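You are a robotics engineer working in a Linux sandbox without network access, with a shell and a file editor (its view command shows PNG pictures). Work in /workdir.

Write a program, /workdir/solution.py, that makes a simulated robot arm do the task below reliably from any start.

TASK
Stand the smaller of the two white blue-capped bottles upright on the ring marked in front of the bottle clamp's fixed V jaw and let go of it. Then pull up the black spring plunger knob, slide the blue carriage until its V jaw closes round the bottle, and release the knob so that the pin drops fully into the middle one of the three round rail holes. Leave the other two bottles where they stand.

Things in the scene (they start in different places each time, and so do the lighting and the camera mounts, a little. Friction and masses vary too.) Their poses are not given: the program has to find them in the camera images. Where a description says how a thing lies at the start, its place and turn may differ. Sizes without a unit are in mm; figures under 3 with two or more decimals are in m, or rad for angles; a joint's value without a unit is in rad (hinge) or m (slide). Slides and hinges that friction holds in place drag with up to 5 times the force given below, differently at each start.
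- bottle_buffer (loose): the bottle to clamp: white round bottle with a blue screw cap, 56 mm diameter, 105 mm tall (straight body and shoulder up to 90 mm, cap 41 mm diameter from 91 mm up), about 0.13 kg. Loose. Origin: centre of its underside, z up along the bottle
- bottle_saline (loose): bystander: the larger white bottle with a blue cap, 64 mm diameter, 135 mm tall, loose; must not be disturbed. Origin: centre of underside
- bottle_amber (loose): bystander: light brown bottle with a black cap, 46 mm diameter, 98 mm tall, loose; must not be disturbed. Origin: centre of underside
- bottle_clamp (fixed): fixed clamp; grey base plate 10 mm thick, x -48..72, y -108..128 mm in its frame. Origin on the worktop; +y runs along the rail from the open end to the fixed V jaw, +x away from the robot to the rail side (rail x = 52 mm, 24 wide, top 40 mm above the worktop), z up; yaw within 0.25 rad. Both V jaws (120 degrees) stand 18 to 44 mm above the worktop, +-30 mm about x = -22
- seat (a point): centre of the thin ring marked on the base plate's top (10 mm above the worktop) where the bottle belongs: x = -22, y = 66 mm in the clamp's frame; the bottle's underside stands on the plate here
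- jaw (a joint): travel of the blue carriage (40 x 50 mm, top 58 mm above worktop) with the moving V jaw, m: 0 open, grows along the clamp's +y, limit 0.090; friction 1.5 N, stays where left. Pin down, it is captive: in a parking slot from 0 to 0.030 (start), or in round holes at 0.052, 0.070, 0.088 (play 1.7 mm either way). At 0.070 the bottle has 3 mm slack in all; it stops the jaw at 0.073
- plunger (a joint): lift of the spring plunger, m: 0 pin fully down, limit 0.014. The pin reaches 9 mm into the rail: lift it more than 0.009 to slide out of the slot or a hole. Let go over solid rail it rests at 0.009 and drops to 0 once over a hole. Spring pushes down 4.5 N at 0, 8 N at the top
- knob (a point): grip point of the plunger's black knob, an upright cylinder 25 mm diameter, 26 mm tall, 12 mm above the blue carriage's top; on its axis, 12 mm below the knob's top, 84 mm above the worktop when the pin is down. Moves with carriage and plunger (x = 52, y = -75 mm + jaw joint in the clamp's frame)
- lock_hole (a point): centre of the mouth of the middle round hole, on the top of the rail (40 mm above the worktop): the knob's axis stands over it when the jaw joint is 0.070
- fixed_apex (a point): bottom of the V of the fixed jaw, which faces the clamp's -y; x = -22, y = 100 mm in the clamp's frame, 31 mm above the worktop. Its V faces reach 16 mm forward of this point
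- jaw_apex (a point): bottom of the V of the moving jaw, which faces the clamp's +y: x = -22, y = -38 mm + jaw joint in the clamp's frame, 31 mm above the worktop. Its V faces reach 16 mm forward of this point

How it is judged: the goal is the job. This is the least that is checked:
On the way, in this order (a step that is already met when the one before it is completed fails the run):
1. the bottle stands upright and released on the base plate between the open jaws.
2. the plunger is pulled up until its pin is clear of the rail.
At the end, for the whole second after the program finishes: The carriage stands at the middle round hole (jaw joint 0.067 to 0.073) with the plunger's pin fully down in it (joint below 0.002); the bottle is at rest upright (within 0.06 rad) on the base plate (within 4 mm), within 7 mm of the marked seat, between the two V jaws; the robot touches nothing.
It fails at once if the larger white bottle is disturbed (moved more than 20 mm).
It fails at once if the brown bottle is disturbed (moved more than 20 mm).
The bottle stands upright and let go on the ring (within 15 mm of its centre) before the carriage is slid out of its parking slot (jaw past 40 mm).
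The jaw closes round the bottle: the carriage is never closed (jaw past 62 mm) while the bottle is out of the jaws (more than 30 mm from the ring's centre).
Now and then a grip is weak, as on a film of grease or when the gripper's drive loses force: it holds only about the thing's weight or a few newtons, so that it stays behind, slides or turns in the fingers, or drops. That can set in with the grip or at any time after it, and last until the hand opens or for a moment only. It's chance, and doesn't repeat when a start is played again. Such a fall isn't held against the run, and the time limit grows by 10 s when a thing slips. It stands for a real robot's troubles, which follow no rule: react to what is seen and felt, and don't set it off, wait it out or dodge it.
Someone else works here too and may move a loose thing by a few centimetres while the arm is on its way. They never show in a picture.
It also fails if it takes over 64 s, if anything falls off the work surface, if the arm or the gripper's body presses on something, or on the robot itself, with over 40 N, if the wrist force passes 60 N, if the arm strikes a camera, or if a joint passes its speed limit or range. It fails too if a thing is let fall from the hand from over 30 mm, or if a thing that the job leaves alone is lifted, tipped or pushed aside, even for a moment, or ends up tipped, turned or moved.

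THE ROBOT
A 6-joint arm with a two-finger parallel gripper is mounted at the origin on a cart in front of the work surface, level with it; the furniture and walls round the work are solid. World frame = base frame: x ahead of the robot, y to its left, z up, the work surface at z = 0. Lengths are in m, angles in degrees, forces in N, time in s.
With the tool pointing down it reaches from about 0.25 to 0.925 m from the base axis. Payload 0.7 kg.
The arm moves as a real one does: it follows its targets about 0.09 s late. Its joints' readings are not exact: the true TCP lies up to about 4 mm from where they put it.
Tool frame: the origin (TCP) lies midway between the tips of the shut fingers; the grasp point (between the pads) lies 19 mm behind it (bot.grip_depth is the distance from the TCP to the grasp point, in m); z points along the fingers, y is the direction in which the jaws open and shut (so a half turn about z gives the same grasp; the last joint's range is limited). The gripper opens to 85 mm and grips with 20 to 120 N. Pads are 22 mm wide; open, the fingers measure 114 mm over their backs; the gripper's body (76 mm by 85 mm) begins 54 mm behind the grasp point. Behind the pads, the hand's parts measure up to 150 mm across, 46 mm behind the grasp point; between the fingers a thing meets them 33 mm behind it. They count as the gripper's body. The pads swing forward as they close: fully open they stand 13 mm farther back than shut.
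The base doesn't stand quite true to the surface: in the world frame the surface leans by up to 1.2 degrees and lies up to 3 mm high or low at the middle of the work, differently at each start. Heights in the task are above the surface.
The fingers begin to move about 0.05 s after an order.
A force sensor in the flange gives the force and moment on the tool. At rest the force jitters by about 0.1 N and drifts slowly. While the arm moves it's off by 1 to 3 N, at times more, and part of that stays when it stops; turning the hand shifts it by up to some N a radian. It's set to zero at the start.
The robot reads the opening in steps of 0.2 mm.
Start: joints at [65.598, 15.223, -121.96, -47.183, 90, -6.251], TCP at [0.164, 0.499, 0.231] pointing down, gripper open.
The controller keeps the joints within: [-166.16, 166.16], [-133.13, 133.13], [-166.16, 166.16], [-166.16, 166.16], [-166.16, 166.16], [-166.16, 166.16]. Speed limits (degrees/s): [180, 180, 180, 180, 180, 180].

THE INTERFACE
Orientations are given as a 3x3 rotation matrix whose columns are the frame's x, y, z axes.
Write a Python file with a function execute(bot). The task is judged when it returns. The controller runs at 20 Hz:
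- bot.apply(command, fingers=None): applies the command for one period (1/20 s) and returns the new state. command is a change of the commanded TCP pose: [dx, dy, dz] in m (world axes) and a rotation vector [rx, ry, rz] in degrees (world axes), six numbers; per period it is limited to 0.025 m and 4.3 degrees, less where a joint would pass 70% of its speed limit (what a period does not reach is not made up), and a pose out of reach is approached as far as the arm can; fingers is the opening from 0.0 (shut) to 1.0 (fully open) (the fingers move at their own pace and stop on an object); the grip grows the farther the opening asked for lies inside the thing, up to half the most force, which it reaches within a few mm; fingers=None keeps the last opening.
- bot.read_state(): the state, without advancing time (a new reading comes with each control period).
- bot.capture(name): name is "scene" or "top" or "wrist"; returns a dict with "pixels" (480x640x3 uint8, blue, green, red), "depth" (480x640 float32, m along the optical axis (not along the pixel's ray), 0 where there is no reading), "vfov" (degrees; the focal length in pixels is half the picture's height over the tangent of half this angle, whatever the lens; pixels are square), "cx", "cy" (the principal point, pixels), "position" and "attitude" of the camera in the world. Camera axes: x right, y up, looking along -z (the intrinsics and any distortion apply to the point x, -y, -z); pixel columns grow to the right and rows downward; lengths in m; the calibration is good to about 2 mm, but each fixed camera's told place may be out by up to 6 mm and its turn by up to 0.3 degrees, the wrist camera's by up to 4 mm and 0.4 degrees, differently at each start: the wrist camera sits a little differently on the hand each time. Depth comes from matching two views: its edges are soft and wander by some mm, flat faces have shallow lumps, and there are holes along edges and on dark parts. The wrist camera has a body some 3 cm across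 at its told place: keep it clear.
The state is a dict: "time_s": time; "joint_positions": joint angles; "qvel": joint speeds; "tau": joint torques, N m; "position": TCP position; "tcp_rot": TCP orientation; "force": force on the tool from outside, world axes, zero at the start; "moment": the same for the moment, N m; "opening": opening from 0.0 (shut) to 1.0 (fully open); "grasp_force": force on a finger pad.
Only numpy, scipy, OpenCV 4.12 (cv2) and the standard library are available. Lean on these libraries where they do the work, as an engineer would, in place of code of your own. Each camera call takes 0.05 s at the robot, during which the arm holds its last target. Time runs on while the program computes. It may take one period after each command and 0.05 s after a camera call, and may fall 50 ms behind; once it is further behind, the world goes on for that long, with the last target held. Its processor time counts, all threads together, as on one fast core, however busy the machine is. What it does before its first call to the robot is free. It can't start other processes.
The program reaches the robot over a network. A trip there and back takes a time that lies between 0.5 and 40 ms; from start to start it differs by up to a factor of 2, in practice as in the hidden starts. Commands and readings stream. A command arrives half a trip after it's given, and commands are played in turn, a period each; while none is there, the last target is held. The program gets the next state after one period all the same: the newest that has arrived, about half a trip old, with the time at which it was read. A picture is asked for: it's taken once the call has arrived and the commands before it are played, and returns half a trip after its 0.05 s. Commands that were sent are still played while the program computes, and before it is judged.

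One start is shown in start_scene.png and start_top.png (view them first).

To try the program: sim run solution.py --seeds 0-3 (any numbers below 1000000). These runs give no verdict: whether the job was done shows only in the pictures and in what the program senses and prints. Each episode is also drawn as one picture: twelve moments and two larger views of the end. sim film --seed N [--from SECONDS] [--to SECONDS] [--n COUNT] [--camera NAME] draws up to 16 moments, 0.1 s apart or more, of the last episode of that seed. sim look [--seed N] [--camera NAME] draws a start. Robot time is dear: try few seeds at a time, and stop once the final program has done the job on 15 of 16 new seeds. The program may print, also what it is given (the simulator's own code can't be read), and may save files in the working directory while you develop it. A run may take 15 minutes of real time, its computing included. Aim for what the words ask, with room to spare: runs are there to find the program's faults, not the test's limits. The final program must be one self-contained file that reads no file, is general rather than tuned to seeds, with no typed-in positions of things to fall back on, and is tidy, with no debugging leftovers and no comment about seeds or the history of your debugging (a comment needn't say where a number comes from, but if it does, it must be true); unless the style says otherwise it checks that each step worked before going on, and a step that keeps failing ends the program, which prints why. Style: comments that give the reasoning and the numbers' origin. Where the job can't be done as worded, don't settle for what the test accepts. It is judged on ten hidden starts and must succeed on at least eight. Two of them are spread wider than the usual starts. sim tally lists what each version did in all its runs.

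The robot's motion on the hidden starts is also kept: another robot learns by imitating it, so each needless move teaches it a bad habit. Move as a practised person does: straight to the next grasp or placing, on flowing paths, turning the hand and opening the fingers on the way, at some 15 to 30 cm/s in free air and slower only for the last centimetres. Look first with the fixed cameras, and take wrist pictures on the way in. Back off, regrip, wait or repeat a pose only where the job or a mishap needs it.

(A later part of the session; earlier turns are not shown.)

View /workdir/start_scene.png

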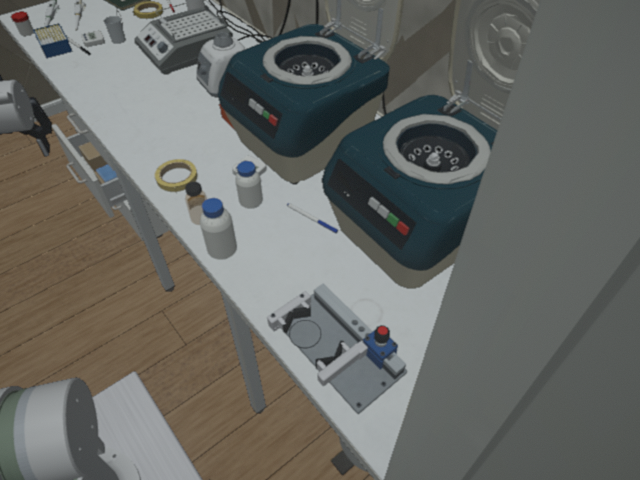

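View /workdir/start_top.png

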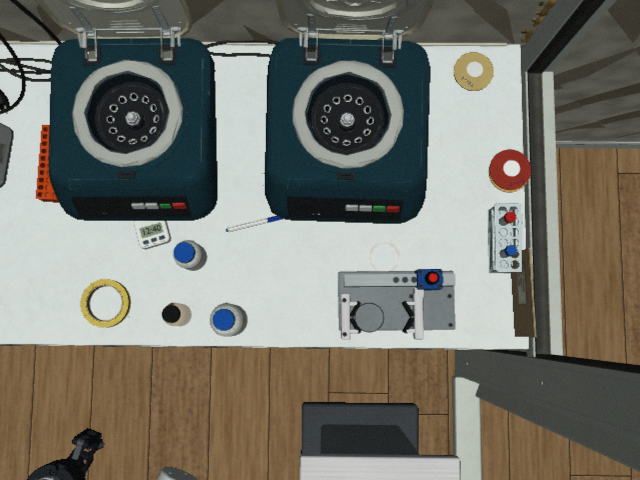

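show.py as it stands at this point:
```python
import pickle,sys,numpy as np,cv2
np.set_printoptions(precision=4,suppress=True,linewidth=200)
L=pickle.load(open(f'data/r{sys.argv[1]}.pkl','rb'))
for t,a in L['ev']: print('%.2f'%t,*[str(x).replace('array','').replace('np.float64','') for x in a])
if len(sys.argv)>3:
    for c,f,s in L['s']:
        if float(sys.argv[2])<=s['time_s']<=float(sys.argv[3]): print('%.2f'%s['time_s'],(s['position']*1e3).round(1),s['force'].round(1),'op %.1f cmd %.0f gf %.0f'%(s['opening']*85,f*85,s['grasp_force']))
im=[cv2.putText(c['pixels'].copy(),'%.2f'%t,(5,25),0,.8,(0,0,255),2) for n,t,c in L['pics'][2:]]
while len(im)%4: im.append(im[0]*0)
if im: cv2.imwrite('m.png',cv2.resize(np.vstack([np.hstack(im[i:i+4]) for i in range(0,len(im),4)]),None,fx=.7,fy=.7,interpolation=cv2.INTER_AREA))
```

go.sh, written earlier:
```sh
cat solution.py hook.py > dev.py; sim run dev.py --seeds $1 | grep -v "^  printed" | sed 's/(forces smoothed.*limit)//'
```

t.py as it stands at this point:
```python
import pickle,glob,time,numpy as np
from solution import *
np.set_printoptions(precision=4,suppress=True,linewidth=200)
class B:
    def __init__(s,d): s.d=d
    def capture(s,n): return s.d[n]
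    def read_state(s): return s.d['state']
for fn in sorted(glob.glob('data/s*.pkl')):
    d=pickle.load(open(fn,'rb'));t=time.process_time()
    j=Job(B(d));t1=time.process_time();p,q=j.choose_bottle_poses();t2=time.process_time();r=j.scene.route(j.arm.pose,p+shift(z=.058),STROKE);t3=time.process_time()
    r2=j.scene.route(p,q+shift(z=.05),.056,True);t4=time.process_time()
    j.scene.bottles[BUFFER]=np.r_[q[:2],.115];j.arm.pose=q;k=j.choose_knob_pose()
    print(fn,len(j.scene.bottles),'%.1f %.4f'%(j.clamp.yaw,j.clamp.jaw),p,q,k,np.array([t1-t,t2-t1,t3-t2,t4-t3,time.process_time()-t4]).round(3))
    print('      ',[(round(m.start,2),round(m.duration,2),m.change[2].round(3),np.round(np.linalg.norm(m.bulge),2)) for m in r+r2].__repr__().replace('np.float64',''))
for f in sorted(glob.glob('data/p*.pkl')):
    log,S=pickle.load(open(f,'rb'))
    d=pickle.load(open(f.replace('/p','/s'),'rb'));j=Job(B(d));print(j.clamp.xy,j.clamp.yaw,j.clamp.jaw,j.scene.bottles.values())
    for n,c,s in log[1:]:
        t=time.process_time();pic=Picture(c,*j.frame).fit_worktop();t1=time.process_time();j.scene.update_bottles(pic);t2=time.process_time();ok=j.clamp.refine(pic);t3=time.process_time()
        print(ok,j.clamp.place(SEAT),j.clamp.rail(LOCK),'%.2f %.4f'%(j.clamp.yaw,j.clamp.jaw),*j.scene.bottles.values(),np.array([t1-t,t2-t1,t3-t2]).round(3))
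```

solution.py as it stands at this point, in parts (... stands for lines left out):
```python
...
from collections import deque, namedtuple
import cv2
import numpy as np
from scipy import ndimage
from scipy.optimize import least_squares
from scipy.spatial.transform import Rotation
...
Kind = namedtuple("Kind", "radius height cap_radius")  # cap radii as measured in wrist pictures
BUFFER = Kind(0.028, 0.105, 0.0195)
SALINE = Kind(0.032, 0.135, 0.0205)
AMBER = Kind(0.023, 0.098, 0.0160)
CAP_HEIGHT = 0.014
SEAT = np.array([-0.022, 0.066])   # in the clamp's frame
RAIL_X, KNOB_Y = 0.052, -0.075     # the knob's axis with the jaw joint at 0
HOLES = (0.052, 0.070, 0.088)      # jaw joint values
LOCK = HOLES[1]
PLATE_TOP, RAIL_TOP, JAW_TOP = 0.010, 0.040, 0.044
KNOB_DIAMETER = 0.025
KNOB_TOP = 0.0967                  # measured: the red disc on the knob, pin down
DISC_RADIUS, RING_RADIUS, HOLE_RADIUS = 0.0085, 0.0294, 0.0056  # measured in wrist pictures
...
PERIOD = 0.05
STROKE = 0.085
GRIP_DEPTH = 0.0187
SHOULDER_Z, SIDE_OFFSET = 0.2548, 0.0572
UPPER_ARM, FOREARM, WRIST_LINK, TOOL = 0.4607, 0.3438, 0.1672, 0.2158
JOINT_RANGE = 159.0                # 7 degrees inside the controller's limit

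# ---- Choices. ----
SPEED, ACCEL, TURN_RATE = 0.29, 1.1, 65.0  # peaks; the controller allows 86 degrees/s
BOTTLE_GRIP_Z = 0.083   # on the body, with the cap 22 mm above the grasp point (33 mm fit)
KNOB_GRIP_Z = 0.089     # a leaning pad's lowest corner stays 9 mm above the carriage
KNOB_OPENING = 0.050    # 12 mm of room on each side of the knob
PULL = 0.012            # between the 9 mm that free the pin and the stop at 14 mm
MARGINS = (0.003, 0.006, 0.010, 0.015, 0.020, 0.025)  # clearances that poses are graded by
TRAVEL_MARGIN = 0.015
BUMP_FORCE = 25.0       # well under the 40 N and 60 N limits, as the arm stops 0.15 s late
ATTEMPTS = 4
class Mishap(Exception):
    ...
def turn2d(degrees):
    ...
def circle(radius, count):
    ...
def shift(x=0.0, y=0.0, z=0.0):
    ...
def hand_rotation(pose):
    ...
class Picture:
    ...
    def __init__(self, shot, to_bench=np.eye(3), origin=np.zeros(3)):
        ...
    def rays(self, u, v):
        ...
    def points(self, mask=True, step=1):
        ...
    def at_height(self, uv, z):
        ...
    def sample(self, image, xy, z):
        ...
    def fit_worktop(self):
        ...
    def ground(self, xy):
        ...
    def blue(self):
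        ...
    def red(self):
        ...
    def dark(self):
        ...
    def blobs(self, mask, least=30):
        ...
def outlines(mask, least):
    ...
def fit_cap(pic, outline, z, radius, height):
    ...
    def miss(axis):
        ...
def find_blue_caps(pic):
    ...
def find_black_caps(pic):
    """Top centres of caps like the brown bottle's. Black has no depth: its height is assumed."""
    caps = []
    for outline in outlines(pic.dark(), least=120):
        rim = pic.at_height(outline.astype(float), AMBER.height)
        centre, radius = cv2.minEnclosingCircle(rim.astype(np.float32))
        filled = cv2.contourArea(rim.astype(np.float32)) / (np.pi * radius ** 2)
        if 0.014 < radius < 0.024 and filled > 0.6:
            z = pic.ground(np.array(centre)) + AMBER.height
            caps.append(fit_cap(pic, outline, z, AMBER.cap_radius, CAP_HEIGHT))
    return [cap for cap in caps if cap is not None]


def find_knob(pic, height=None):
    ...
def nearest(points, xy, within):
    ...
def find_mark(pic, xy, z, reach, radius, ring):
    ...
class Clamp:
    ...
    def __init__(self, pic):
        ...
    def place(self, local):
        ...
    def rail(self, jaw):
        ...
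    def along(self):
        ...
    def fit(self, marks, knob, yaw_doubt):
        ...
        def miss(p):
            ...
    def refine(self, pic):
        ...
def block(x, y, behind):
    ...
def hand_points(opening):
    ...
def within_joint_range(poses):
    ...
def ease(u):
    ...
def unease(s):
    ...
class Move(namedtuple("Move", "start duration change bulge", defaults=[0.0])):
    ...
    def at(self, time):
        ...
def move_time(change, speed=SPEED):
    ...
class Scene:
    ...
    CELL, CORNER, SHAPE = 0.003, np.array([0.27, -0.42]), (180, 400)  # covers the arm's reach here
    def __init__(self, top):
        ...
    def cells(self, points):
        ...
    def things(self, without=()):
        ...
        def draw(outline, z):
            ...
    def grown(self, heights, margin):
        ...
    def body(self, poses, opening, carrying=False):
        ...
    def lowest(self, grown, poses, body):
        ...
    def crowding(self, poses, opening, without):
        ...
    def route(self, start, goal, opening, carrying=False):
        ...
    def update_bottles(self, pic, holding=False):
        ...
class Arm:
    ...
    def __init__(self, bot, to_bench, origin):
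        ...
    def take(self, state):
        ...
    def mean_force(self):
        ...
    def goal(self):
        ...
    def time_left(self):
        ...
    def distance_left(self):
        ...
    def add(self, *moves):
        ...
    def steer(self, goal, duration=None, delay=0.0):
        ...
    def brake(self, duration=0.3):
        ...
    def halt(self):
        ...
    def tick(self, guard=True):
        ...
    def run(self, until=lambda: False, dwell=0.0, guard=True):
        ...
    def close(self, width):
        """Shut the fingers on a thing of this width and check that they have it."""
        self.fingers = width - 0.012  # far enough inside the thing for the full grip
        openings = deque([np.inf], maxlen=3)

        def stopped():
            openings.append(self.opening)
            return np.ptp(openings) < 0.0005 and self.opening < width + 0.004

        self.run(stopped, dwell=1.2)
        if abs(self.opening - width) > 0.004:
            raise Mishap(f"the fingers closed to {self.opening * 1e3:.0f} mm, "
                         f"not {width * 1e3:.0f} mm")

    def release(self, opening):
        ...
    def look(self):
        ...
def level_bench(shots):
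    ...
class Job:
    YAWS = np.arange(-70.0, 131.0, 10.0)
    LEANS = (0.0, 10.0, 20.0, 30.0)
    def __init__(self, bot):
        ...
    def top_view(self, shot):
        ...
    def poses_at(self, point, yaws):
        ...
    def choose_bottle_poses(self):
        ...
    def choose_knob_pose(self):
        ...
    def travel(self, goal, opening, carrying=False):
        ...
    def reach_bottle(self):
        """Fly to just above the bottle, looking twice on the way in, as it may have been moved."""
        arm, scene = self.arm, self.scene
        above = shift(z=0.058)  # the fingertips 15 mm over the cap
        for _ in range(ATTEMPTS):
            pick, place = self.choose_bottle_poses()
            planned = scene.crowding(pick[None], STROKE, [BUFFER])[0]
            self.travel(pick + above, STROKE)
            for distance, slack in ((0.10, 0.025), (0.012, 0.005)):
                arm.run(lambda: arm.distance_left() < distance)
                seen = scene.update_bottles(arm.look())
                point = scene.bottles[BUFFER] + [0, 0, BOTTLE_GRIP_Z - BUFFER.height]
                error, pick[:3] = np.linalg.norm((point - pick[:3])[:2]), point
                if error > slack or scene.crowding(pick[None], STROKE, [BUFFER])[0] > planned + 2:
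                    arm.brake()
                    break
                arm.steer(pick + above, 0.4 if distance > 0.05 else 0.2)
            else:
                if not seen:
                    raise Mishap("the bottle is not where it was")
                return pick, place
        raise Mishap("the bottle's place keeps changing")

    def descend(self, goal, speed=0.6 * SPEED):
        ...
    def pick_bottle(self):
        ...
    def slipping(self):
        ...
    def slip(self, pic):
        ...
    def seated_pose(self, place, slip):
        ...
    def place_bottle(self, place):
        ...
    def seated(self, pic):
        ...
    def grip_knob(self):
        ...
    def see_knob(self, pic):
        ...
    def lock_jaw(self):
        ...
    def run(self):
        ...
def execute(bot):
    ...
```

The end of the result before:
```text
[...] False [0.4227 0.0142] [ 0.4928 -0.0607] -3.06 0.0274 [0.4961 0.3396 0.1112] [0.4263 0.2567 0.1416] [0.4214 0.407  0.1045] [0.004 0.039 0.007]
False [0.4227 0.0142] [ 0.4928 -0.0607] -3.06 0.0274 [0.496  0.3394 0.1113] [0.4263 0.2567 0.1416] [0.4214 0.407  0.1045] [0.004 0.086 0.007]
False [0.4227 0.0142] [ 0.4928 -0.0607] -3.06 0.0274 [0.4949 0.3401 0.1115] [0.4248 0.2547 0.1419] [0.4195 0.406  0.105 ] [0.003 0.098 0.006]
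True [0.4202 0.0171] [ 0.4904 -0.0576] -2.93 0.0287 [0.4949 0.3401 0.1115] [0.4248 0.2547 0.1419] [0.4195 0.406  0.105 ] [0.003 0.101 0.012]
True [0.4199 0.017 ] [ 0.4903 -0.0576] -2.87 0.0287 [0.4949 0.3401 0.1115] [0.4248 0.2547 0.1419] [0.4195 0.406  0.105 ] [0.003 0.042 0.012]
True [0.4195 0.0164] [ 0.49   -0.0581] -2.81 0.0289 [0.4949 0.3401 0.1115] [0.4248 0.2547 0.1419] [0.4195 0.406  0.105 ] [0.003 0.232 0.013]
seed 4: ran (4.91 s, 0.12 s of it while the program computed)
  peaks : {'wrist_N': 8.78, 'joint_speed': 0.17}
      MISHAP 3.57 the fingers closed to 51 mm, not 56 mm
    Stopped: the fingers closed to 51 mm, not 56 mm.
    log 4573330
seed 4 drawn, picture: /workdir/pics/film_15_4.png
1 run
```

```bash
cd /workdir; python3 show.py 4573330 2.2 4; cat > pf.py <<'E'
exec(open('t.py').read().split("for fn in")[0])
import cProfile,pstats
f=sorted(glob.glob('data/p*.pkl'))[0]
log,S=pickle.load(open(f,'rb'));d=pickle.load(open(f.replace('/p','/s'),'rb'));j=Job(B(d))
pics=[Picture(c,*j.frame).fit_worktop() for n,c,s in log[1:]]
cProfile.run('[j.scene.update_bottles(p) for p in pics]','/tmp/p');pstats.Stats('/tmp/p').sort_stats('tottime').print_stats(6)
E
OMP_NUM_THREADS=1 python3 pf.py | tail -12
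```

View /workdir/pics/film_15_4.png

```text
0.28 choose_bottle_poses (([0.5315, 0.2838, 0.0805, 0.    , 0.    ]), ([  0.4768,   0.0326,   0.093 , -10.    ,   0.    ]))
2.02 update_bottles (True, ([0.532 , 0.2817, 0.1041]), ([0.4341, 0.319 , 0.1344]), ([0.4385, 0.4179, 0.0974]))
2.47 update_bottles (True, ([0.5321, 0.2807, 0.1045]), ([0.4341, 0.319 , 0.1344]), ([0.4385, 0.4179, 0.0974]))
3.57 MISHAP the fingers closed to 51 mm, not 56 mm
2.23 [485.7 311.9 158.8] [-0.4  4.3  1.9] op 85.0 cmd 85 gf 0
2.27 [493.6 306.8 149.7] [-0.9  5.1 -0.5] op 85.0 cmd 85 gf 0
2.33 [500.8 301.6 140.7] [-0.4  4.9  0.3] op 85.0 cmd 85 gf 0
2.38 [507.5 296.9 133.1] [ 1.8  3.7 -1.2] op 85.0 cmd 85 gf 0
2.52 [521.7 287.8 122.3] [ 1.2  4.4 -0.3] op 85.0 cmd 85 gf 0
2.57 [523.2 287.3 121.9] [-0.1  5.1 -0.4] op 85.0 cmd 85 gf 0
2.62 [525.5 286.7 121.7] [0.3 4.1 1. ] op 85.0 cmd 85 gf 0
2.67 [529.  285.3 120.2] [0.  4.1 1.6] op 85.0 cmd 85 gf 0
2.72 [532.  283.7 116.4] [0.3 5.  1. ] op 85.0 cmd 85 gf 0
2.77 [533.8 282.5 110.4] [0.1 3.9 1.6] op 85.0 cmd 85 gf 0
2.82 [535.4 282.3 103.6] [0.7 4.2 1.1] op 85.0 cmd 85 gf 0
2.87 [536.7 282.6  96.6] [0.8 4.5 0.3] op 85.0 cmd 85 gf 0
2.92 [537.  282.7  88.9] [1.1 5.9 0.5] op 85.0 cmd 85 gf 0
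2.97 [536.7 282.6  81.4] [0.4 7.4 0.3] op 85.0 cmd 85 gf 0
3.02 [536.3 282.5  74.6] [-0.3  4.6 -0.2] op 85.0 cmd 85 gf 0
3.07 [535.7 282.2  69.1] [ 1.1  4.4 -1.3] op 85.0 cmd 85 gf 0
3.12 [534.9 281.9  65.3] [0.5 5.3 0.4] op 85.0 cmd 85 gf 0
3.17 [534.3 281.6  63.6] [ 0.9  4.8 -0. ] op 85.0 cmd 44 gf 0
3.22 [534.2 281.6  63.5] [1.2 5.2 0.5] op 84.6 cmd 44 gf 0
3.27 [534.1 281.6  63.5] [1.4 4.8 0.3] op 78.5 cmd 44 gf 0
3.32 [533.9 281.4  63.4] [1.6 4.7 1.2] op 71.6 cmd 44 gf 0
3.37 [533.7 281.3  63.3] [1.9 5.1 0.9] op 64.8 cmd 44 gf 0
3.42 [533.5 281.3  63.2] [1.7 4.6 0.5] op 57.5 cmd 44 gf 0
3.47 [534.1 281.4  63.8] [2.4 5.6 7.6] op 51.4 cmd 44 gf 62
3.52 [534.3 281.5  63.9] [-0.4  4.3  8.4] op 51.4 cmd 44 gf 61
3.57 [534.3 281.5  63.9] [-0.2  4.3  9. ] op 51.4 cmd 44 gf 61
   Ordered by: internal time
   List reduced from 256 to 6 due to restriction <6>

   ncalls  tottime  percall  cumtime  percall filename:lineno(function)
       83    0.465    0.006    0.465    0.006 {minEnclosingCircle}
       14    0.004    0.000    0.004    0.000 {inRange}
       14    0.003    0.000    0.003    0.000 {findContours}
     1266    0.002    0.000    0.002    0.000 {method 'reduce' of 'numpy.ufunc' objects}
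      174    0.002    0.000    0.005    0.000 /workdir/solution.py:173(miss)
      129    0.002    0.000    0.004    0.000 /workdir/solution.py:93(rays)
```

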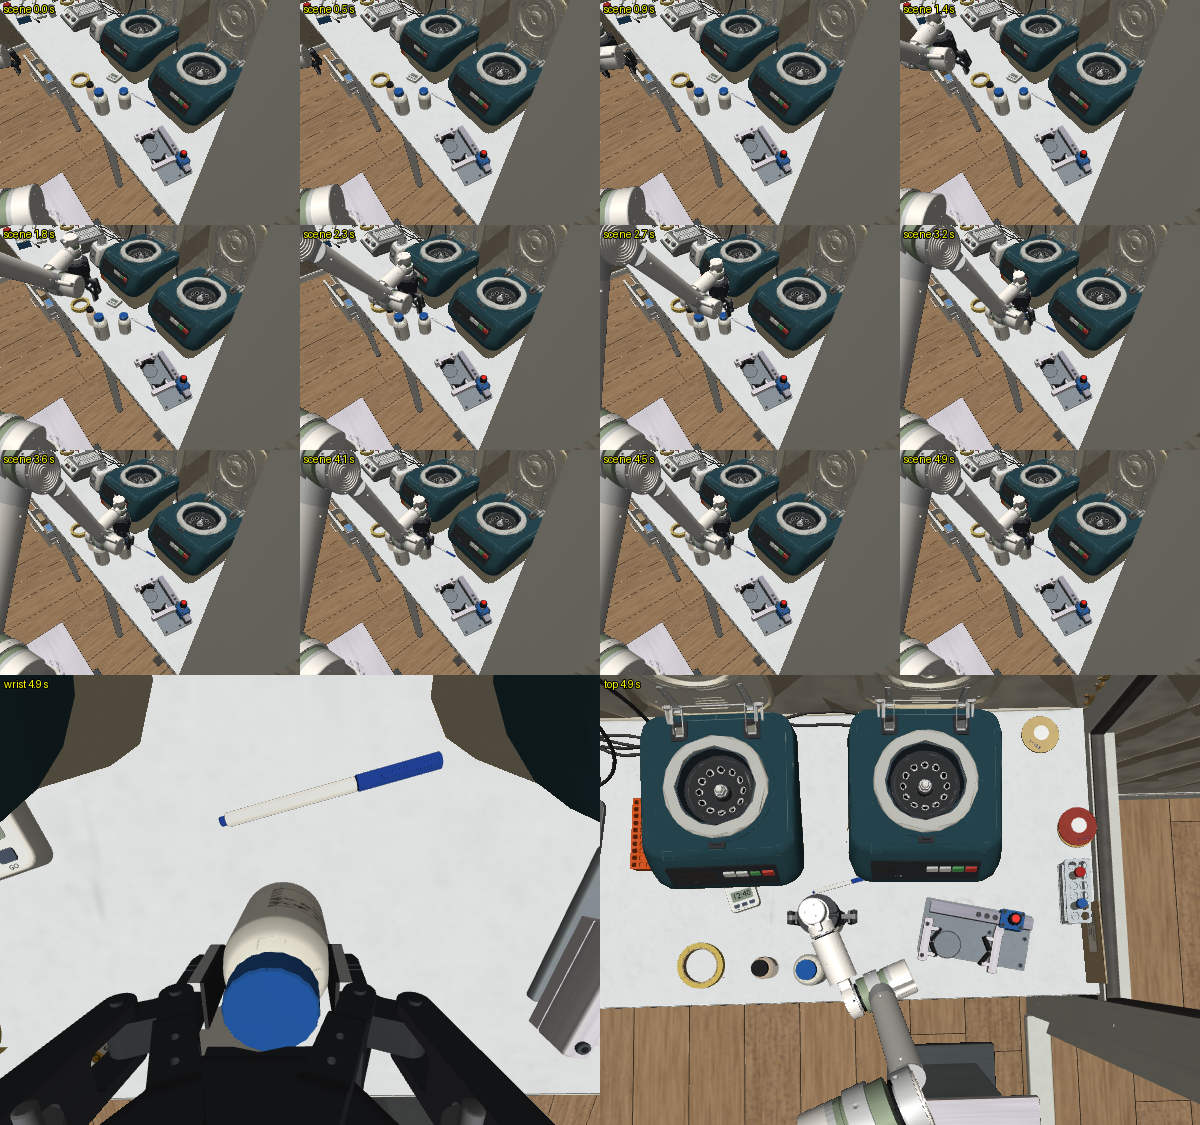

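```bash
cd /workdir; cat > pf.py <<'E'
exec(open('t.py').read().split("for fn in")[0])
out=[]
for f in sorted(glob.glob('data/p*.pkl')):
    log,S=pickle.load(open(f,'rb'));d=pickle.load(open(f.replace('/p','/s'),'rb'));j=Job(B(d))
    for pic in [Picture(log[4][1],*j.frame).fit_worktop()]:
        j.scene.update_bottles(pic);c=j.scene.bottles[BUFFER];P=pic.points();r=np.linalg.norm(P[:,:2]-c[:2],axis=1);h=P[:,2]-pic.ground(c)
        tow=(P[:,:2]-c[:2])@(pic.pos[:2]-c[:2])/np.linalg.norm(pic.pos[:2]-c[:2])>.8*r
        print([(z,round(float(np.median(r[(abs(h-z/1e3)<.002)&(r<.035)&tow]))*1e3,1)) for z in range(20,104,4)])
    out.append(cv2.resize(d['scene']['pixels'][120:300,150:330],None,fx=5,fy=5,interpolation=cv2.INTER_CUBIC))
cv2.imwrite('m.png',np.hstack(out))
E
python3 pf.py
```

View /workdir/m.png

```text
[(20, 28.2), (24, 28.4), (28, 28.4), (32, 28.5), (36, 28.6), (40, 28.7), (44, 28.5), (48, 28.5), (52, 28.2), (56, 28.1), (60, 27.9), (64, 27.5), (68, 27.2), (72, 26.5), (76, 25.6), (80, 23.3), (84, 20.4), (88, 19.2), (92, 19.9), (96, 20.3), (100, 20.2)]
[(20, 28.7), (24, 28.5), (28, 28.4), (32, 28.0), (36, 27.5), (40, 27.1), (44, 27.1), (48, 27.3), (52, 27.7), (56, 27.9), (60, 28.2), (64, 28.2), (68, 28.1), (72, 26.9), (76, 25.4), (80, 23.5), (84, 20.8), (88, 19.5), (92, 20.0), (96, 20.3), (100, 20.2)]
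```

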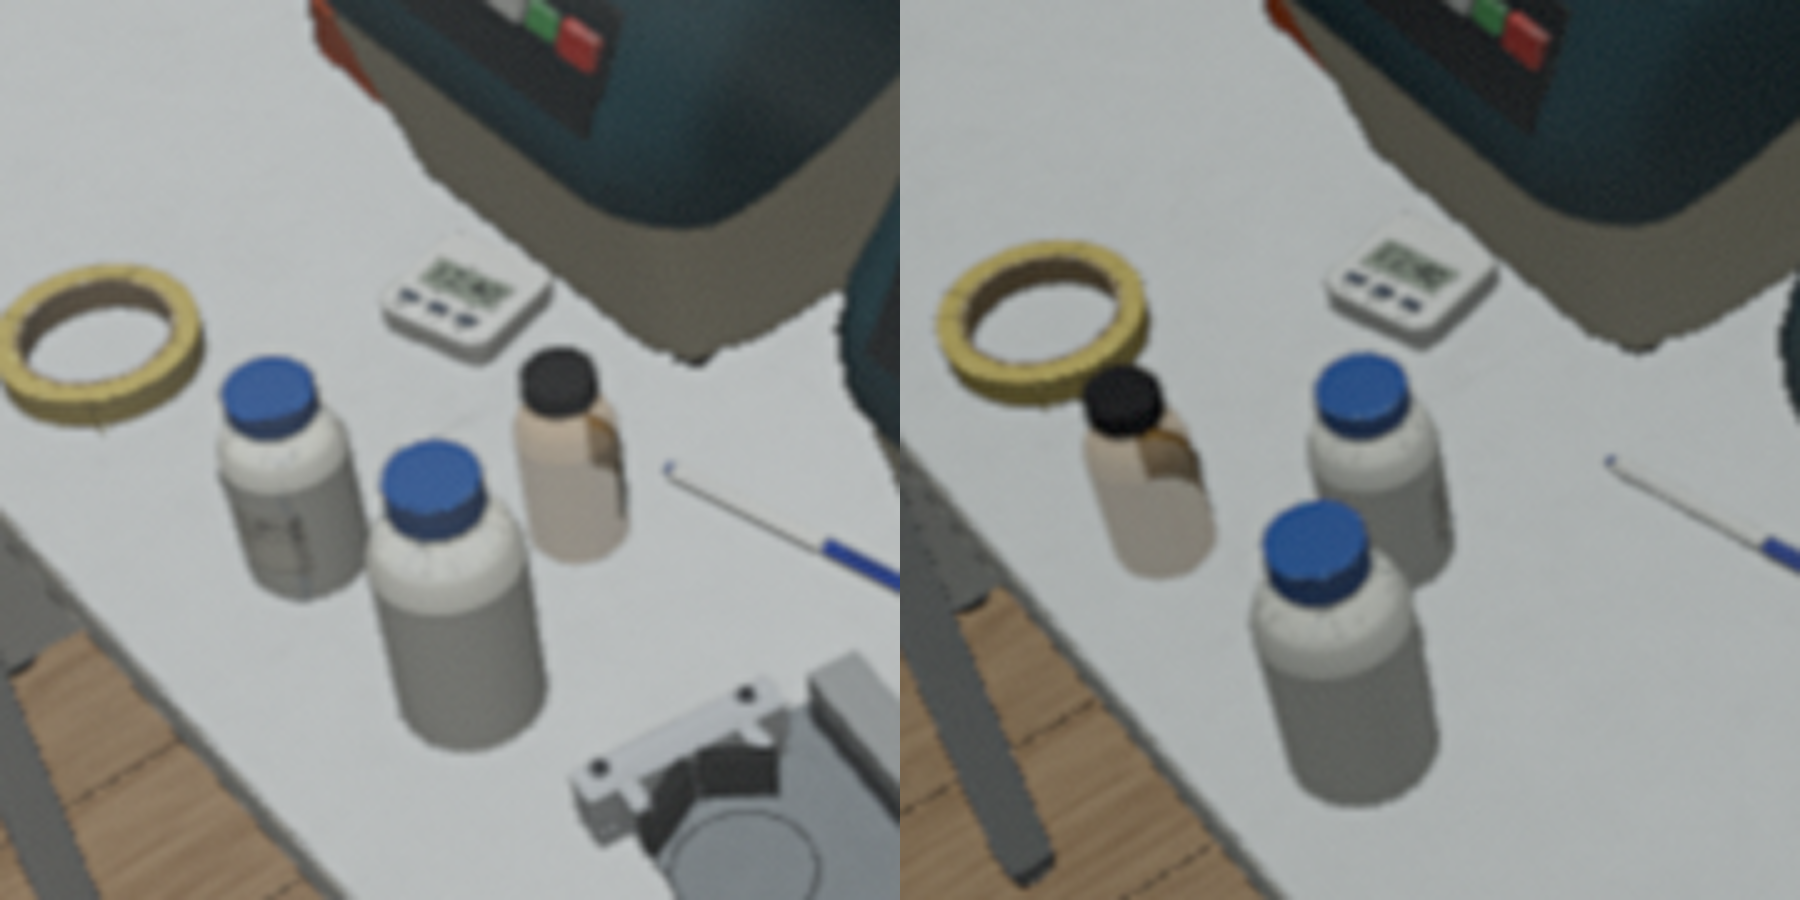

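```bash
cd /workdir; cat > pf.py <<'E'
exec(open('t.py').read().split("for fn in")[0])
out=[]
for f in sorted(glob.glob('data/s*.pkl')):
    d=pickle.load(open(f,'rb'));pic=Picture(d['wrist']);s=d['state']
    P=(pic.points()-s['position'])@s['tcp_rot']+[0,0,.0187];P=P[(P[:,2]<.03)]*1e3
    im=np.full((500,1100,3),255,'u1')
    for p in P[::2]:
        cv2.circle(im,(int(400+p[1]*4),int(380+p[2]*4)),0,(int(np.clip(p[0]*6+60,0,255)),0,int(np.clip(190-p[0]*6,0,255))))
        cv2.circle(im,(int(900+p[0]*4),int(380+p[2]*4)),0,(0,0,0))
    for z in(19,0,-33,-54): cv2.line(im,(0,380+z*4),(1100,380+z*4),(0,160,0))
    for y in(-42.5,-20.5,20.5,42.5,125): cv2.line(im,(int(400+y*4),0),(int(400+y*4),500),(0,160,0))
    out.append(im)
    m=(abs(P[:,1])<12);print(f,len(P),'palm x',np.percentile(P[m,0],[50,90]),'z',np.percentile(P[m,2],[50,90]))
cv2.imwrite('m.png',np.vstack([np.hstack(out[:2]),np.hstack(out[2:4])]))
cv2.imwrite('m2.png',np.vstack([np.hstack([pickle.load(open(f,'rb'))['wrist']['pixels'][280:] for f in sorted(glob.glob('data/s*.pkl'))[i:i+2]]) for i in (0,2,4,6)]))
E
python3 pf.py
```

View /workdir/m.png

```text
data/s4060205.pkl 46493 palm x [8.2151 9.0321] z [-63.0722 -55.5398]
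data/s4128656.pkl 43766 palm x [12.1248 12.9416] z [-66.0384 -58.6307]
data/s4150225.pkl 49740 palm x [14.0903 21.5741] z [-66.3614 -56.4079]
data/s4205291.pkl 41003 palm x [8.884  9.6916] z [-63.7339 -56.4847]
data/s4245003.pkl 42459 palm x [10.7598 11.6746] z [-65.1735 -57.8835]
data/s4270240.pkl 43534 palm x [11.7802 12.6933] z [-65.772  -57.8105]
data/s4302771.pkl 45337 palm x [11.254  12.0913] z [-65.1708 -57.9102]
data/s4399282.pkl 41833 palm x [ 9.5004 10.3183] z [-64.3805 -58.0172]
data/s4424871.pkl 42117 palm x [11.8636 12.6573] z [-66.4961 -59.8819]
data/s4476811.pkl 41398 palm x [ 9.4514 10.4316] z [-63.4092 -56.1354]
data/s4573330.pkl 47233 palm x [12.4787 20.3327] z [-64.5964 -54.5619]
data/s4621364.pkl 42022 palm x [10.4432 11.4383] z [-64.638  -57.7897]
```

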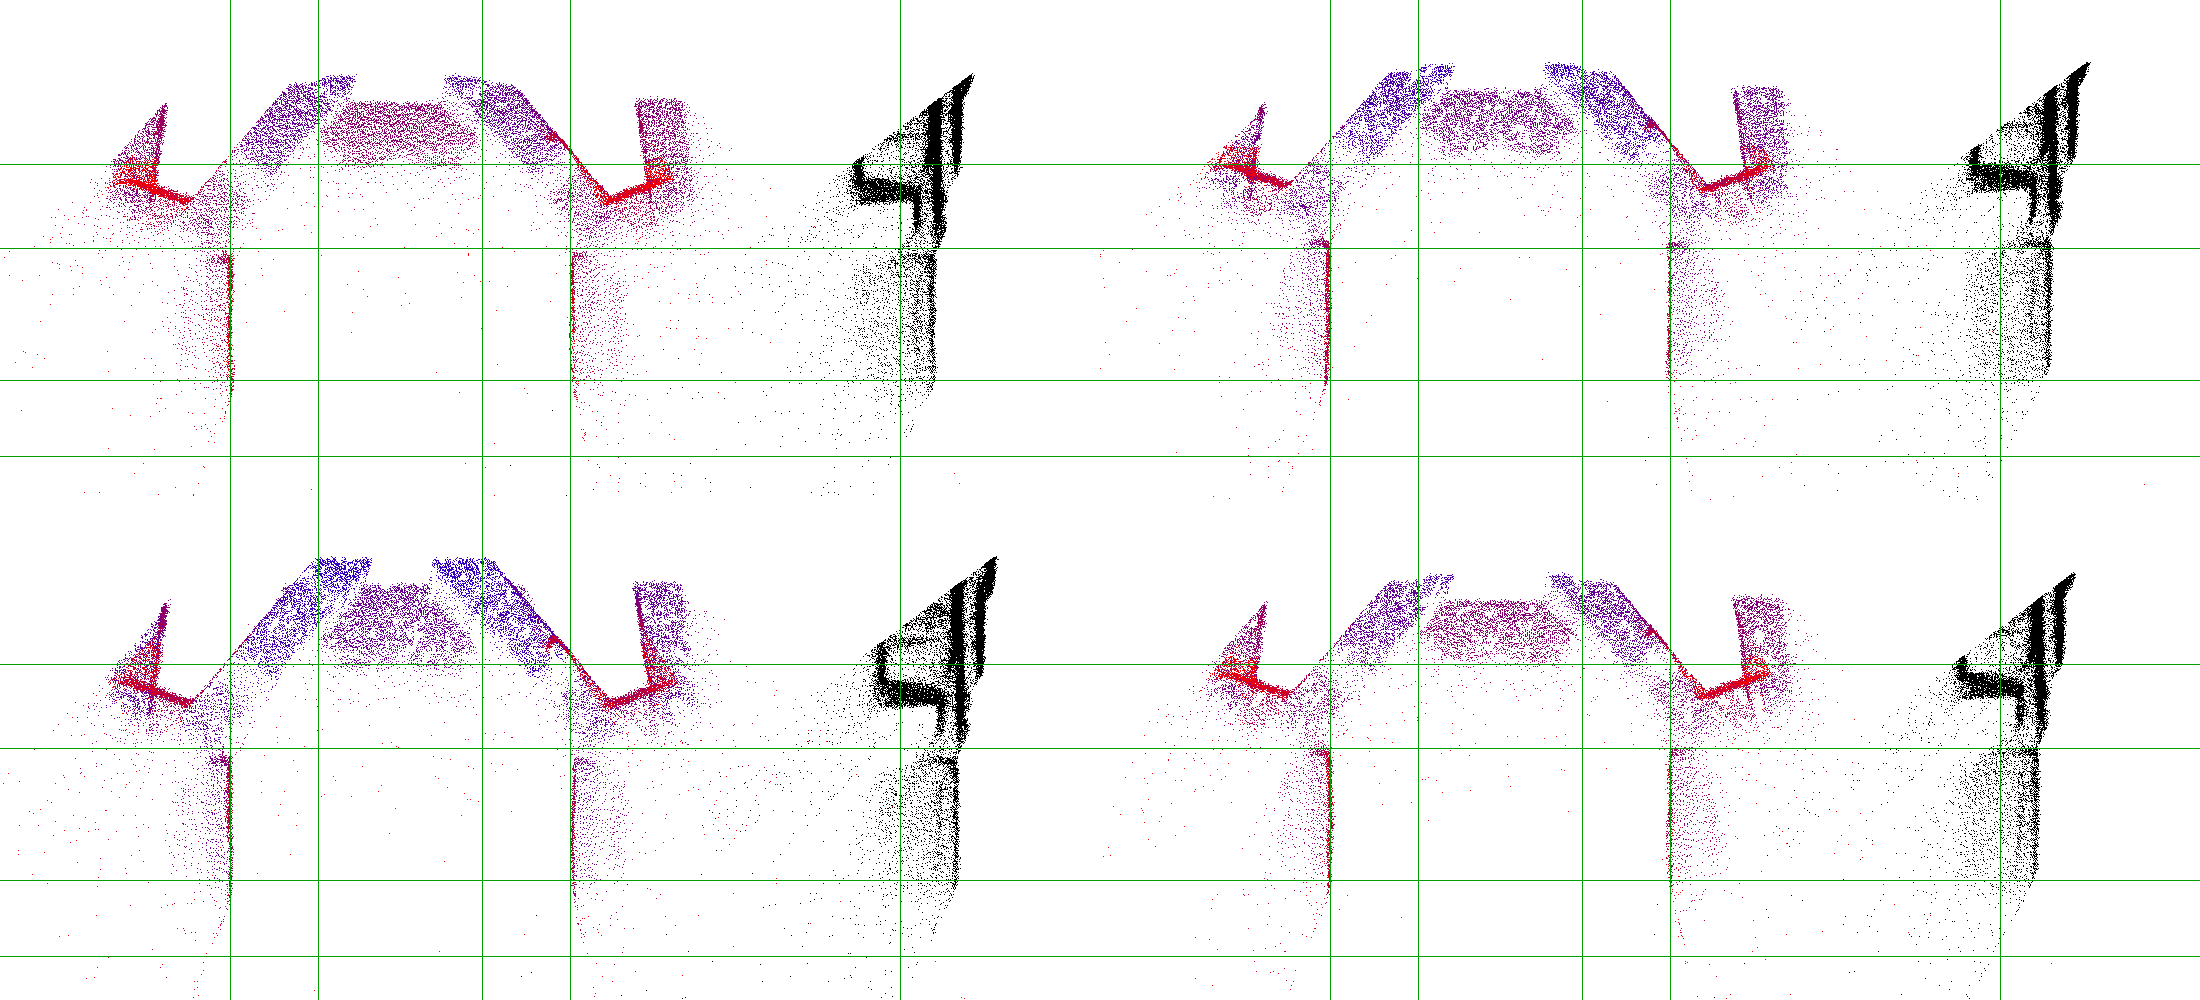

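```bash
cd /workdir; python3 - <<'E'
s=open('solution.py').read()
def rep(a,b):
    global s
    assert s.count(a)==1,a
    s=s.replace(a,b)
rep("BOTTLE_GRIP_Z = 0.083   # on the body, with the cap 22 mm above the grasp point (33 mm fit)","BOTTLE_GRIP_Z = 0.073   # the pads reach 10 mm below the shoulder (measured to begin at 69 mm)")
rep("above = shift(z=0.058)","above = shift(z=BUFFER.height - BOTTLE_GRIP_Z + 0.032)")
rep("the fingertips 15 mm over the cap","the open fingertips 20 mm over the cap")
rep("""        centre, radius = cv2.minEnclosingCircle(rim.astype(np.float32))
        filled = cv2.contourArea(rim.astype(np.float32)) / (np.pi * radius ** 2)
        if 0.014 < radius < 0.024 and filled > 0.6:
            z = pic.ground(np.array(centre)) + AMBER.height
""","""        size = np.ptp(rim, axis=0)
        if 0.026 < size.min() and size.max() < 0.048:  # the cap, with some of its side
            z = pic.ground(rim.mean(0)) + AMBER.height
""")
rep("if abs(self.opening - width) > 0.004:","if abs(self.opening - width) > 0.006:")
open('solution.py','w').write(s)
E
bash go.sh 4;  python3 show.py 4573330 3.3 20
```

View /workdir/m.png

```text
seed 4: ran (10.78 s, 0.1 s of it while the program computed)
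  peaks : {'wrist_N': 18.83, 'joint_speed': 0.3}
      MISHAP 9.47 the knob slipped while it was pulled
    Stopped: the knob slipped while it was pulled.
    log 4573330
seed 4 drawn, picture: /workdir/pics/film_16_4.png
1 run
0.27 choose_bottle_poses (([0.5315, 0.2838, 0.0705, 0.    , 0.    ]), ([  0.4768,   0.0326,   0.083 , -30.    ,   0.    ]))
2.01 update_bottles (True, ([0.5321, 0.2819, 0.1042]), ([0.434 , 0.3189, 0.1344]), ([0.4384, 0.4179, 0.0974]))
2.50 update_bottles (True, ([0.5322, 0.2807, 0.1046]), ([0.434 , 0.3189, 0.1344]), ([0.4384, 0.4179, 0.0974]))
3.60 close (([0.5334, 0.2814, 0.0736]), ([1.6, 4.5, 2.4]), 0.0526)
3.69 update_bottles (True, ([0.5326, 0.2816, 0.1049]), ([0.434 , 0.3189, 0.1344]), ([0.4384, 0.4179, 0.0974]))
3.69 pick_bottle (([-0.0007,  0.    , -0.0313]), (-0.0003), 0.0526)
4.74 refine (True, ([0.4805, 0.0295]), '-11.43 0.0172 z -0.0007')
4.74 slip [-0.0001 -0.     -0.0001]
5.19 refine (True, ([0.4795, 0.0295]), '-11.29 0.0178 z -0.0005')
5.19 slip [-0.0001 -0.     -0.0001]
6.29 halt (([0.4818, 0.0276, 0.0838]), ([-1.5,  5. , 16.7]), 0.0526)
6.44 release (([0.48  , 0.0278, 0.0824]), ([ 1.4,  5.7, -1.1]), 0.0597)
6.44 choose_knob_pose [  0.528   -0.1059   0.0885 -11.287   10.    ]
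6.78 seated True
7.72 refine (True, ([0.4793, 0.0295]), '-11.30 0.0179 z 0.0001')
7.72 see_knob jaw 0.0179 lift 0.0001
8.82 close (([ 0.5288, -0.1052,  0.091 ]), ([-1.5,  6.6,  5.6]), 0.023)
9.47 see_knob jaw 0.0187 lift 0.0090
9.47 MISHAP the knob slipped while it was pulled
3.30 [534.1 281.7  53.8] [1.5 4.7 0.9] op 78.5 cmd 44 gf 0
3.35 [534.  281.6  53.7] [1.8 5.3 1. ] op 71.6 cmd 44 gf 0
3.40 [533.8 281.5  53.6] [2.1 4.6 0.5] op 64.8 cmd 44 gf 0
3.45 [533.6 281.4  53.4] [2.5 4.1 0.7] op 57.5 cmd 44 gf 0
3.50 [534.1 281.6  54. ] [1.7 4.6 7.4] op 52.6 cmd 44 gf 65
3.55 [534.2 281.6  54. ] [1.2 4.7 2.1] op 52.6 cmd 44 gf 63
3.60 [534.2 281.6  54. ] [1.6 4.5 2.3] op 52.6 cmd 44 gf 63
3.74 [534.2 281.6  54. ] [1.6 4.9 2.2] op 52.6 cmd 44 gf 63
3.79 [534.1 281.6  54. ] [1.8 5.7 4.6] op 52.6 cmd 44 gf 63
3.84 [533.9 281.4  54. ] [1.9 6.  4.2] op 52.6 cmd 44 gf 63
3.89 [532.3 280.8  54.4] [ 0.8  4.4 -3. ] op 52.6 cmd 44 gf 63
3.94 [531.  280.1  57.2] [-0.2  4.3 -3.1] op 52.6 cmd 44 gf 63
3.99 [530.8 278.9  63.1] [ 0.6  3.9 -3.3] op 52.6 cmd 44 gf 63
4.04 [530.7 276.2  71. ] [ 0.2  4.2 -4.1] op 52.6 cmd 44 gf 63
4.09 [530.1 271.8  79.4] [ 1.5  5.8 -2.9] op 52.6 cmd 44 gf 63
4.14 [529.  265.6  87.8] [ 0.7  4.7 -2.6] op 52.6 cmd 44 gf 63
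4.19 [527.5 257.8  95.9] [ 1.1  3.4 -2. ] op 52.6 cmd 44 gf 63
4.24 [525.8 248.7 103.2] [ 1.4  3.6 -2.9] op 52.6 cmd 44 gf 63
4.29 [523.8 238.4 109.3] [ 1.4  5.1 -4. ] op 52.6 cmd 44 gf 63
4.34 [521.2 226.9 113.4] [ 1.3  5.5 -1.8] op 52.6 cmd 44 gf 63
4.39 [518.  214.5 115.2] [ 0.7  5.5 -1.6] op 52.6 cmd 44 gf 63
4.44 [515.  201.5 115.8] [ 1.6  3.9 -1.6] op 52.6 cmd 44 gf 63
4.49 [511.7 187.9 115.7] [ 1.1  6.1 -2.4] op 52.6 cmd 44 gf 63
4.54 [508.5 174.  115.4] [ 1.8  7.  -3.1] op 52.6 cmd 44 gf 63
4.59 [505.2 159.9 115.3] [ 1.8  6.7 -2. ] op 52.6 cmd 44 gf 63
4.64 [502.1 145.8 115.3] [ 2.6  4.8 -1.8] op 52.6 cmd 44 gf 63
4.79 [494.4 111.5 115.6] [1.5 1.6 0.6] op 52.6 cmd 44 gf 63
4.84 [494.5 109.  116. ] [2.5 8.2 0.1] op 52.6 cmd 44 gf 63
4.89 [493.8 103.1 116.5] [ 3.3  9.3 -0.4] op 52.6 cmd 44 gf 63
4.94 [491.6  92.6 116.5] [ 0.6  6.4 -2. ] op 52.6 cmd 44 gf 63
4.99 [489.2  80.5 116.4] [ 1.8  5.7 -2.1] op 52.6 cmd 44 gf 63
5.04 [487.4  68.4 116.5] [ 2.2  5.7 -1.6] op 52.6 cmd 44 gf 63
5.09 [486.   57.4 116.6] [ 1.8  7.9 -1.1] op 52.6 cmd 44 gf 63
5.24 [483.3  35.7 116.9] [ 2.4  4.7 -2. ] op 52.6 cmd 44 gf 63
5.29 [483.4  34.5 117.1] [ 2.5  6.7 -0. ] op 52.6 cmd 44 gf 63
5.34 [483.2  32.2 117.2] [ 1.6  6.1 -1.7] op 52.6 cmd 44 gf 63
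5.39 [483.   29.1 117.2] [1.1 5.7 0.1] op 52.6 cmd 44 gf 63
5.44 [482.7  26.6 115.1] [ 1.3  5.7 -0.3] op 52.6 cmd 44 gf 63
5.49 [482.1  25.4 111. ] [ 2.8  5.3 -1.1] op 52.6 cmd 44 gf 63
5.54 [481.7  25.1 106.1] [ 1.9  5.3 -2. ] op 52.6 cmd 44 gf 63
5.59 [481.5  25.1 100.8] [ 3.   6.6 -0.4] op 52.6 cmd 44 gf 63
5.64 [481.4  25.1  95.4] [ 2.7  6.8 -0.2] op 52.6 cmd 44 gf 63
5.69 [481.3  25.1  89.9] [ 3.2  5.1 -0.1] op 52.6 cmd 44 gf 63
5.74 [481.3  25.1  84.6] [3.6 4.6 0. ] op 52.6 cmd 44 gf 63
5.79 [481.2  25.1  79.8] [2.  5.7 0.2] op 52.6 cmd 44 gf 63
5.84 [481.3  25.1  75.6] [ 1.8  5.5 -0.6] op 52.6 cmd 44 gf 63
5.89 [481.3  25.2  72.2] [ 1.4  5.  -1.2] op 52.6 cmd 44 gf 63
5.94 [481.2  25.7  69.7] [ 1.7  5.2 -1.4] op 52.6 cmd 44 gf 63
5.99 [481.2  26.3  68.5] [ 2.3  5.4 -1.1] op 52.6 cmd 44 gf 63
6.04 [481.3  26.8  67.9] [ 2.8  6.  -1.4] op 52.6 cmd 44 gf 63
6.09 [481.5  27.1  67.4] [ 2.7  5.7 -1.2] op 52.6 cmd 44 gf 63
6.14 [481.6  27.5  66.8] [ 2.5  5.3 -1.7] op 52.6 cmd 44 gf 63
6.19 [481.5  27.8  66. ] [ 2.   5.6 -0.7] op 52.6 cmd 44 gf 63
6.24 [482.2  27.8  65.9] [ 0.   5.2 11.3] op 52.6 cmd 44 gf 64
6.29 [482.8  27.8  65.8] [-1.2  5.  16.7] op 52.6 cmd 44 gf 65
6.34 [483.1  27.9  65.8] [-0.9  4.5 17.2] op 52.6 cmd 85 gf 65
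6.39 [482.7  27.9  65.7] [4.1 4.6 2.9] op 53.1 cmd 85 gf 42
6.44 [480.8  28.   64.4] [ 1.4  5.7 -1.1] op 59.7 cmd 85 gf 0
6.49 [480.3  28.   64. ] [ 2.6  6.  -0.1] op 66.7 cmd 85 gf 0
6.54 [480.   28.1  63.8] [2.8 5.8 0. ] op 73.5 cmd 85 gf 0
6.59 [479.4  28.1  64.2] [ 1.9  5.7 -0.4] op 80.1 cmd 85 gf 0
6.64 [478.7  28.1  66.1] [ 2.2  5.1 -1. ] op 84.8 cmd 85 gf 0
6.69 [478.8  28.1  70.5] [ 2.5  5.1 -1.8] op 85.0 cmd 85 gf 0
6.83 [481.1  28.   88.9] [2.8 6.2 0.9] op 85.0 cmd 85 gf 0
6.88 [481.7  28.   91.5] [ 3.2  5.8 -0.8] op 85.0 cmd 85 gf 0
6.93 [480.5  28.   94.2] [ 3.7  6.9 -0.9] op 85.0 cmd 85 gf 0
6.98 [480.1  28.1 100.2] [ 4.4  5.9 -0.9] op 85.0 cmd 85 gf 0
7.03 [480.6  28.  108.2] [ 2.5  5.3 -0.6] op 85.0 cmd 85 gf 0
7.08 [481.3  28.  116.2] [ 2.4  5.6 -1.2] op 85.0 cmd 85 gf 0
7.13 [482.2  27.9 123. ] [ 2.8  5.  -0.5] op 85.0 cmd 85 gf 0
7.18 [483.6  26.9 128.2] [2.7 6.6 0.3] op 85.0 cmd 85 gf 0
7.23 [485.6  23.1 131.1] [1.7 6.5 1.2] op 85.0 cmd 85 gf 0
7.28 [487.3  17.1 132.1] [2.9 7.1 0.5] op 85.0 cmd 85 gf 0
7.33 [490.5   9.2 133.5] [3.2 7.2 0.8] op 85.0 cmd 50 gf 0
7.38 [494.3  -0.1 134.1] [ 1.   5.5 -0.5] op 84.6 cmd 50 gf 0
7.43 [498.2 -10.4 134.2] [ 1.5  6.8 -0.6] op 78.5 cmd 50 gf 0
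7.48 [502.3 -21.3 134.1] [0.2 6.1 1. ] op 71.6 cmd 50 gf 0
7.53 [506.5 -32.7 134. ] [2.1 6.5 0.3] op 64.8 cmd 50 gf 0
7.58 [510.7 -44.4 134. ] [ 0.3  5.2 -0.2] op 57.5 cmd 50 gf 0
7.63 [515.  -55.6 133.9] [0.4 7.1 0.2] op 50.7 cmd 50 gf 0
7.78 [523.5 -80.3 129.4] [ 1.6  2.5 -1.1] op 50.0 cmd 50 gf 0
7.83 [524.1 -82.3 128.1] [ 1.3  6.  -0.6] op 50.0 cmd 50 gf 0
7.88 [526.4 -86.1 127.5] [2.8 6.5 0.4] op 50.0 cmd 50 gf 0
7.92 [528.9 -91.8 125.7] [ 1.2  7.1 -0.5] op 50.0 cmd 50 gf 0
7.97 [530.6 -97.2 123.2] [ 0.5  5.5 -1.5] op 50.0 cmd 50 gf 0
8.03 [ 531.9 -101.   120.4] [1.  4.9 0.7] op 50.0 cmd 50 gf 0
8.07 [ 532.8 -103.   116.6] [ 0.6  3.9 -0.4] op 50.0 cmd 50 gf 0
8.12 [ 534.  -103.8  111.7] [ 1.1  4.3 -0.3] op 50.0 cmd 50 gf 0
8.18 [ 535.1 -104.1  105.8] [0.5 3.8 0.4] op 50.0 cmd 50 gf 0
8.22 [ 535.9 -104.3   99.1] [2.1 5.2 0.5] op 50.0 cmd 50 gf 0
8.28 [ 536.  -104.3   92. ] [ 1.   5.9 -0.1] op 50.0 cmd 50 gf 0
8.32 [ 535.6 -104.2   85.3] [ 0.9  6.1 -0.7] op 50.0 cmd 50 gf 0
8.38 [ 535.3 -104.1   79.6] [ 0.3  5.5 -1.1] op 50.0 cmd 50 gf 0
8.43 [ 534.8 -104.    75.6] [-0.6  5.5 -1.1] op 50.0 cmd 50 gf 0
8.47 [ 534.1 -104.1   73.3] [ 0.5  5.3 -0.7] op 50.0 cmd 13 gf 0
8.53 [ 533.7 -104.5   72.8] [ 0.8  5.1 -1.1] op 49.6 cmd 13 gf 0
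8.57 [ 533.5 -104.8   72.8] [ 1.   4.9 -0.9] op 43.0 cmd 13 gf 0
8.62 [ 533.3 -105.1   72.8] [ 1.3  4.6 -0.5] op 35.5 cmd 13 gf 0
8.68 [ 533.1 -105.4   72.8] [ 1.3  4.5 -0.4] op 28.2 cmd 13 gf 0
8.72 [ 533.1 -105.7   73.1] [-4.6  7.5  7.7] op 23.0 cmd 13 gf 63
8.78 [ 533.  -105.6   73.1] [-1.3  6.8  5.7] op 23.0 cmd 13 gf 63
8.82 [ 533.  -105.6   73.1] [-1.5  6.6  5.6] op 23.0 cmd 13 gf 63
8.88 [ 533.  -105.6   73.1] [-1.4  6.4  5.4] op 23.0 cmd 13 gf 63
8.93 [ 533.  -105.6   73.1] [-1.5  6.6  5.6] op 23.0 cmd 13 gf 63
8.97 [ 533.  -105.6   73.1] [-1.6  6.5  5.6] op 23.0 cmd 13 gf 63
9.03 [ 533.  -105.6   73.1] [-0.9  6.7  4.4] op 23.0 cmd 13 gf 63
9.07 [ 532.6 -105.5   73.2] [11.2  2.6 -6.8] op 23.0 cmd 13 gf 61
9.12 [ 532.5 -105.5   74.6] [15.5  1.9 -6.1] op 23.0 cmd 13 gf 61
9.18 [ 532.5 -105.5   76.6] [15.5  2.2 -6.7] op 23.0 cmd 13 gf 61
9.22 [ 532.5 -105.5   78.7] [18.   1.3 -7.1] op 23.0 cmd 13 gf 61
9.28 [ 532.5 -105.5   80.4] [17.3  0.8 -8.4] op 23.0 cmd 13 gf 61
9.32 [ 532.5 -105.4   81.5] [17.   1.5 -8. ] op 23.0 cmd 13 gf 61
9.38 [ 532.5 -105.4   81.9] [17.2  1.6 -8.4] op 23.0 cmd 13 gf 61
```

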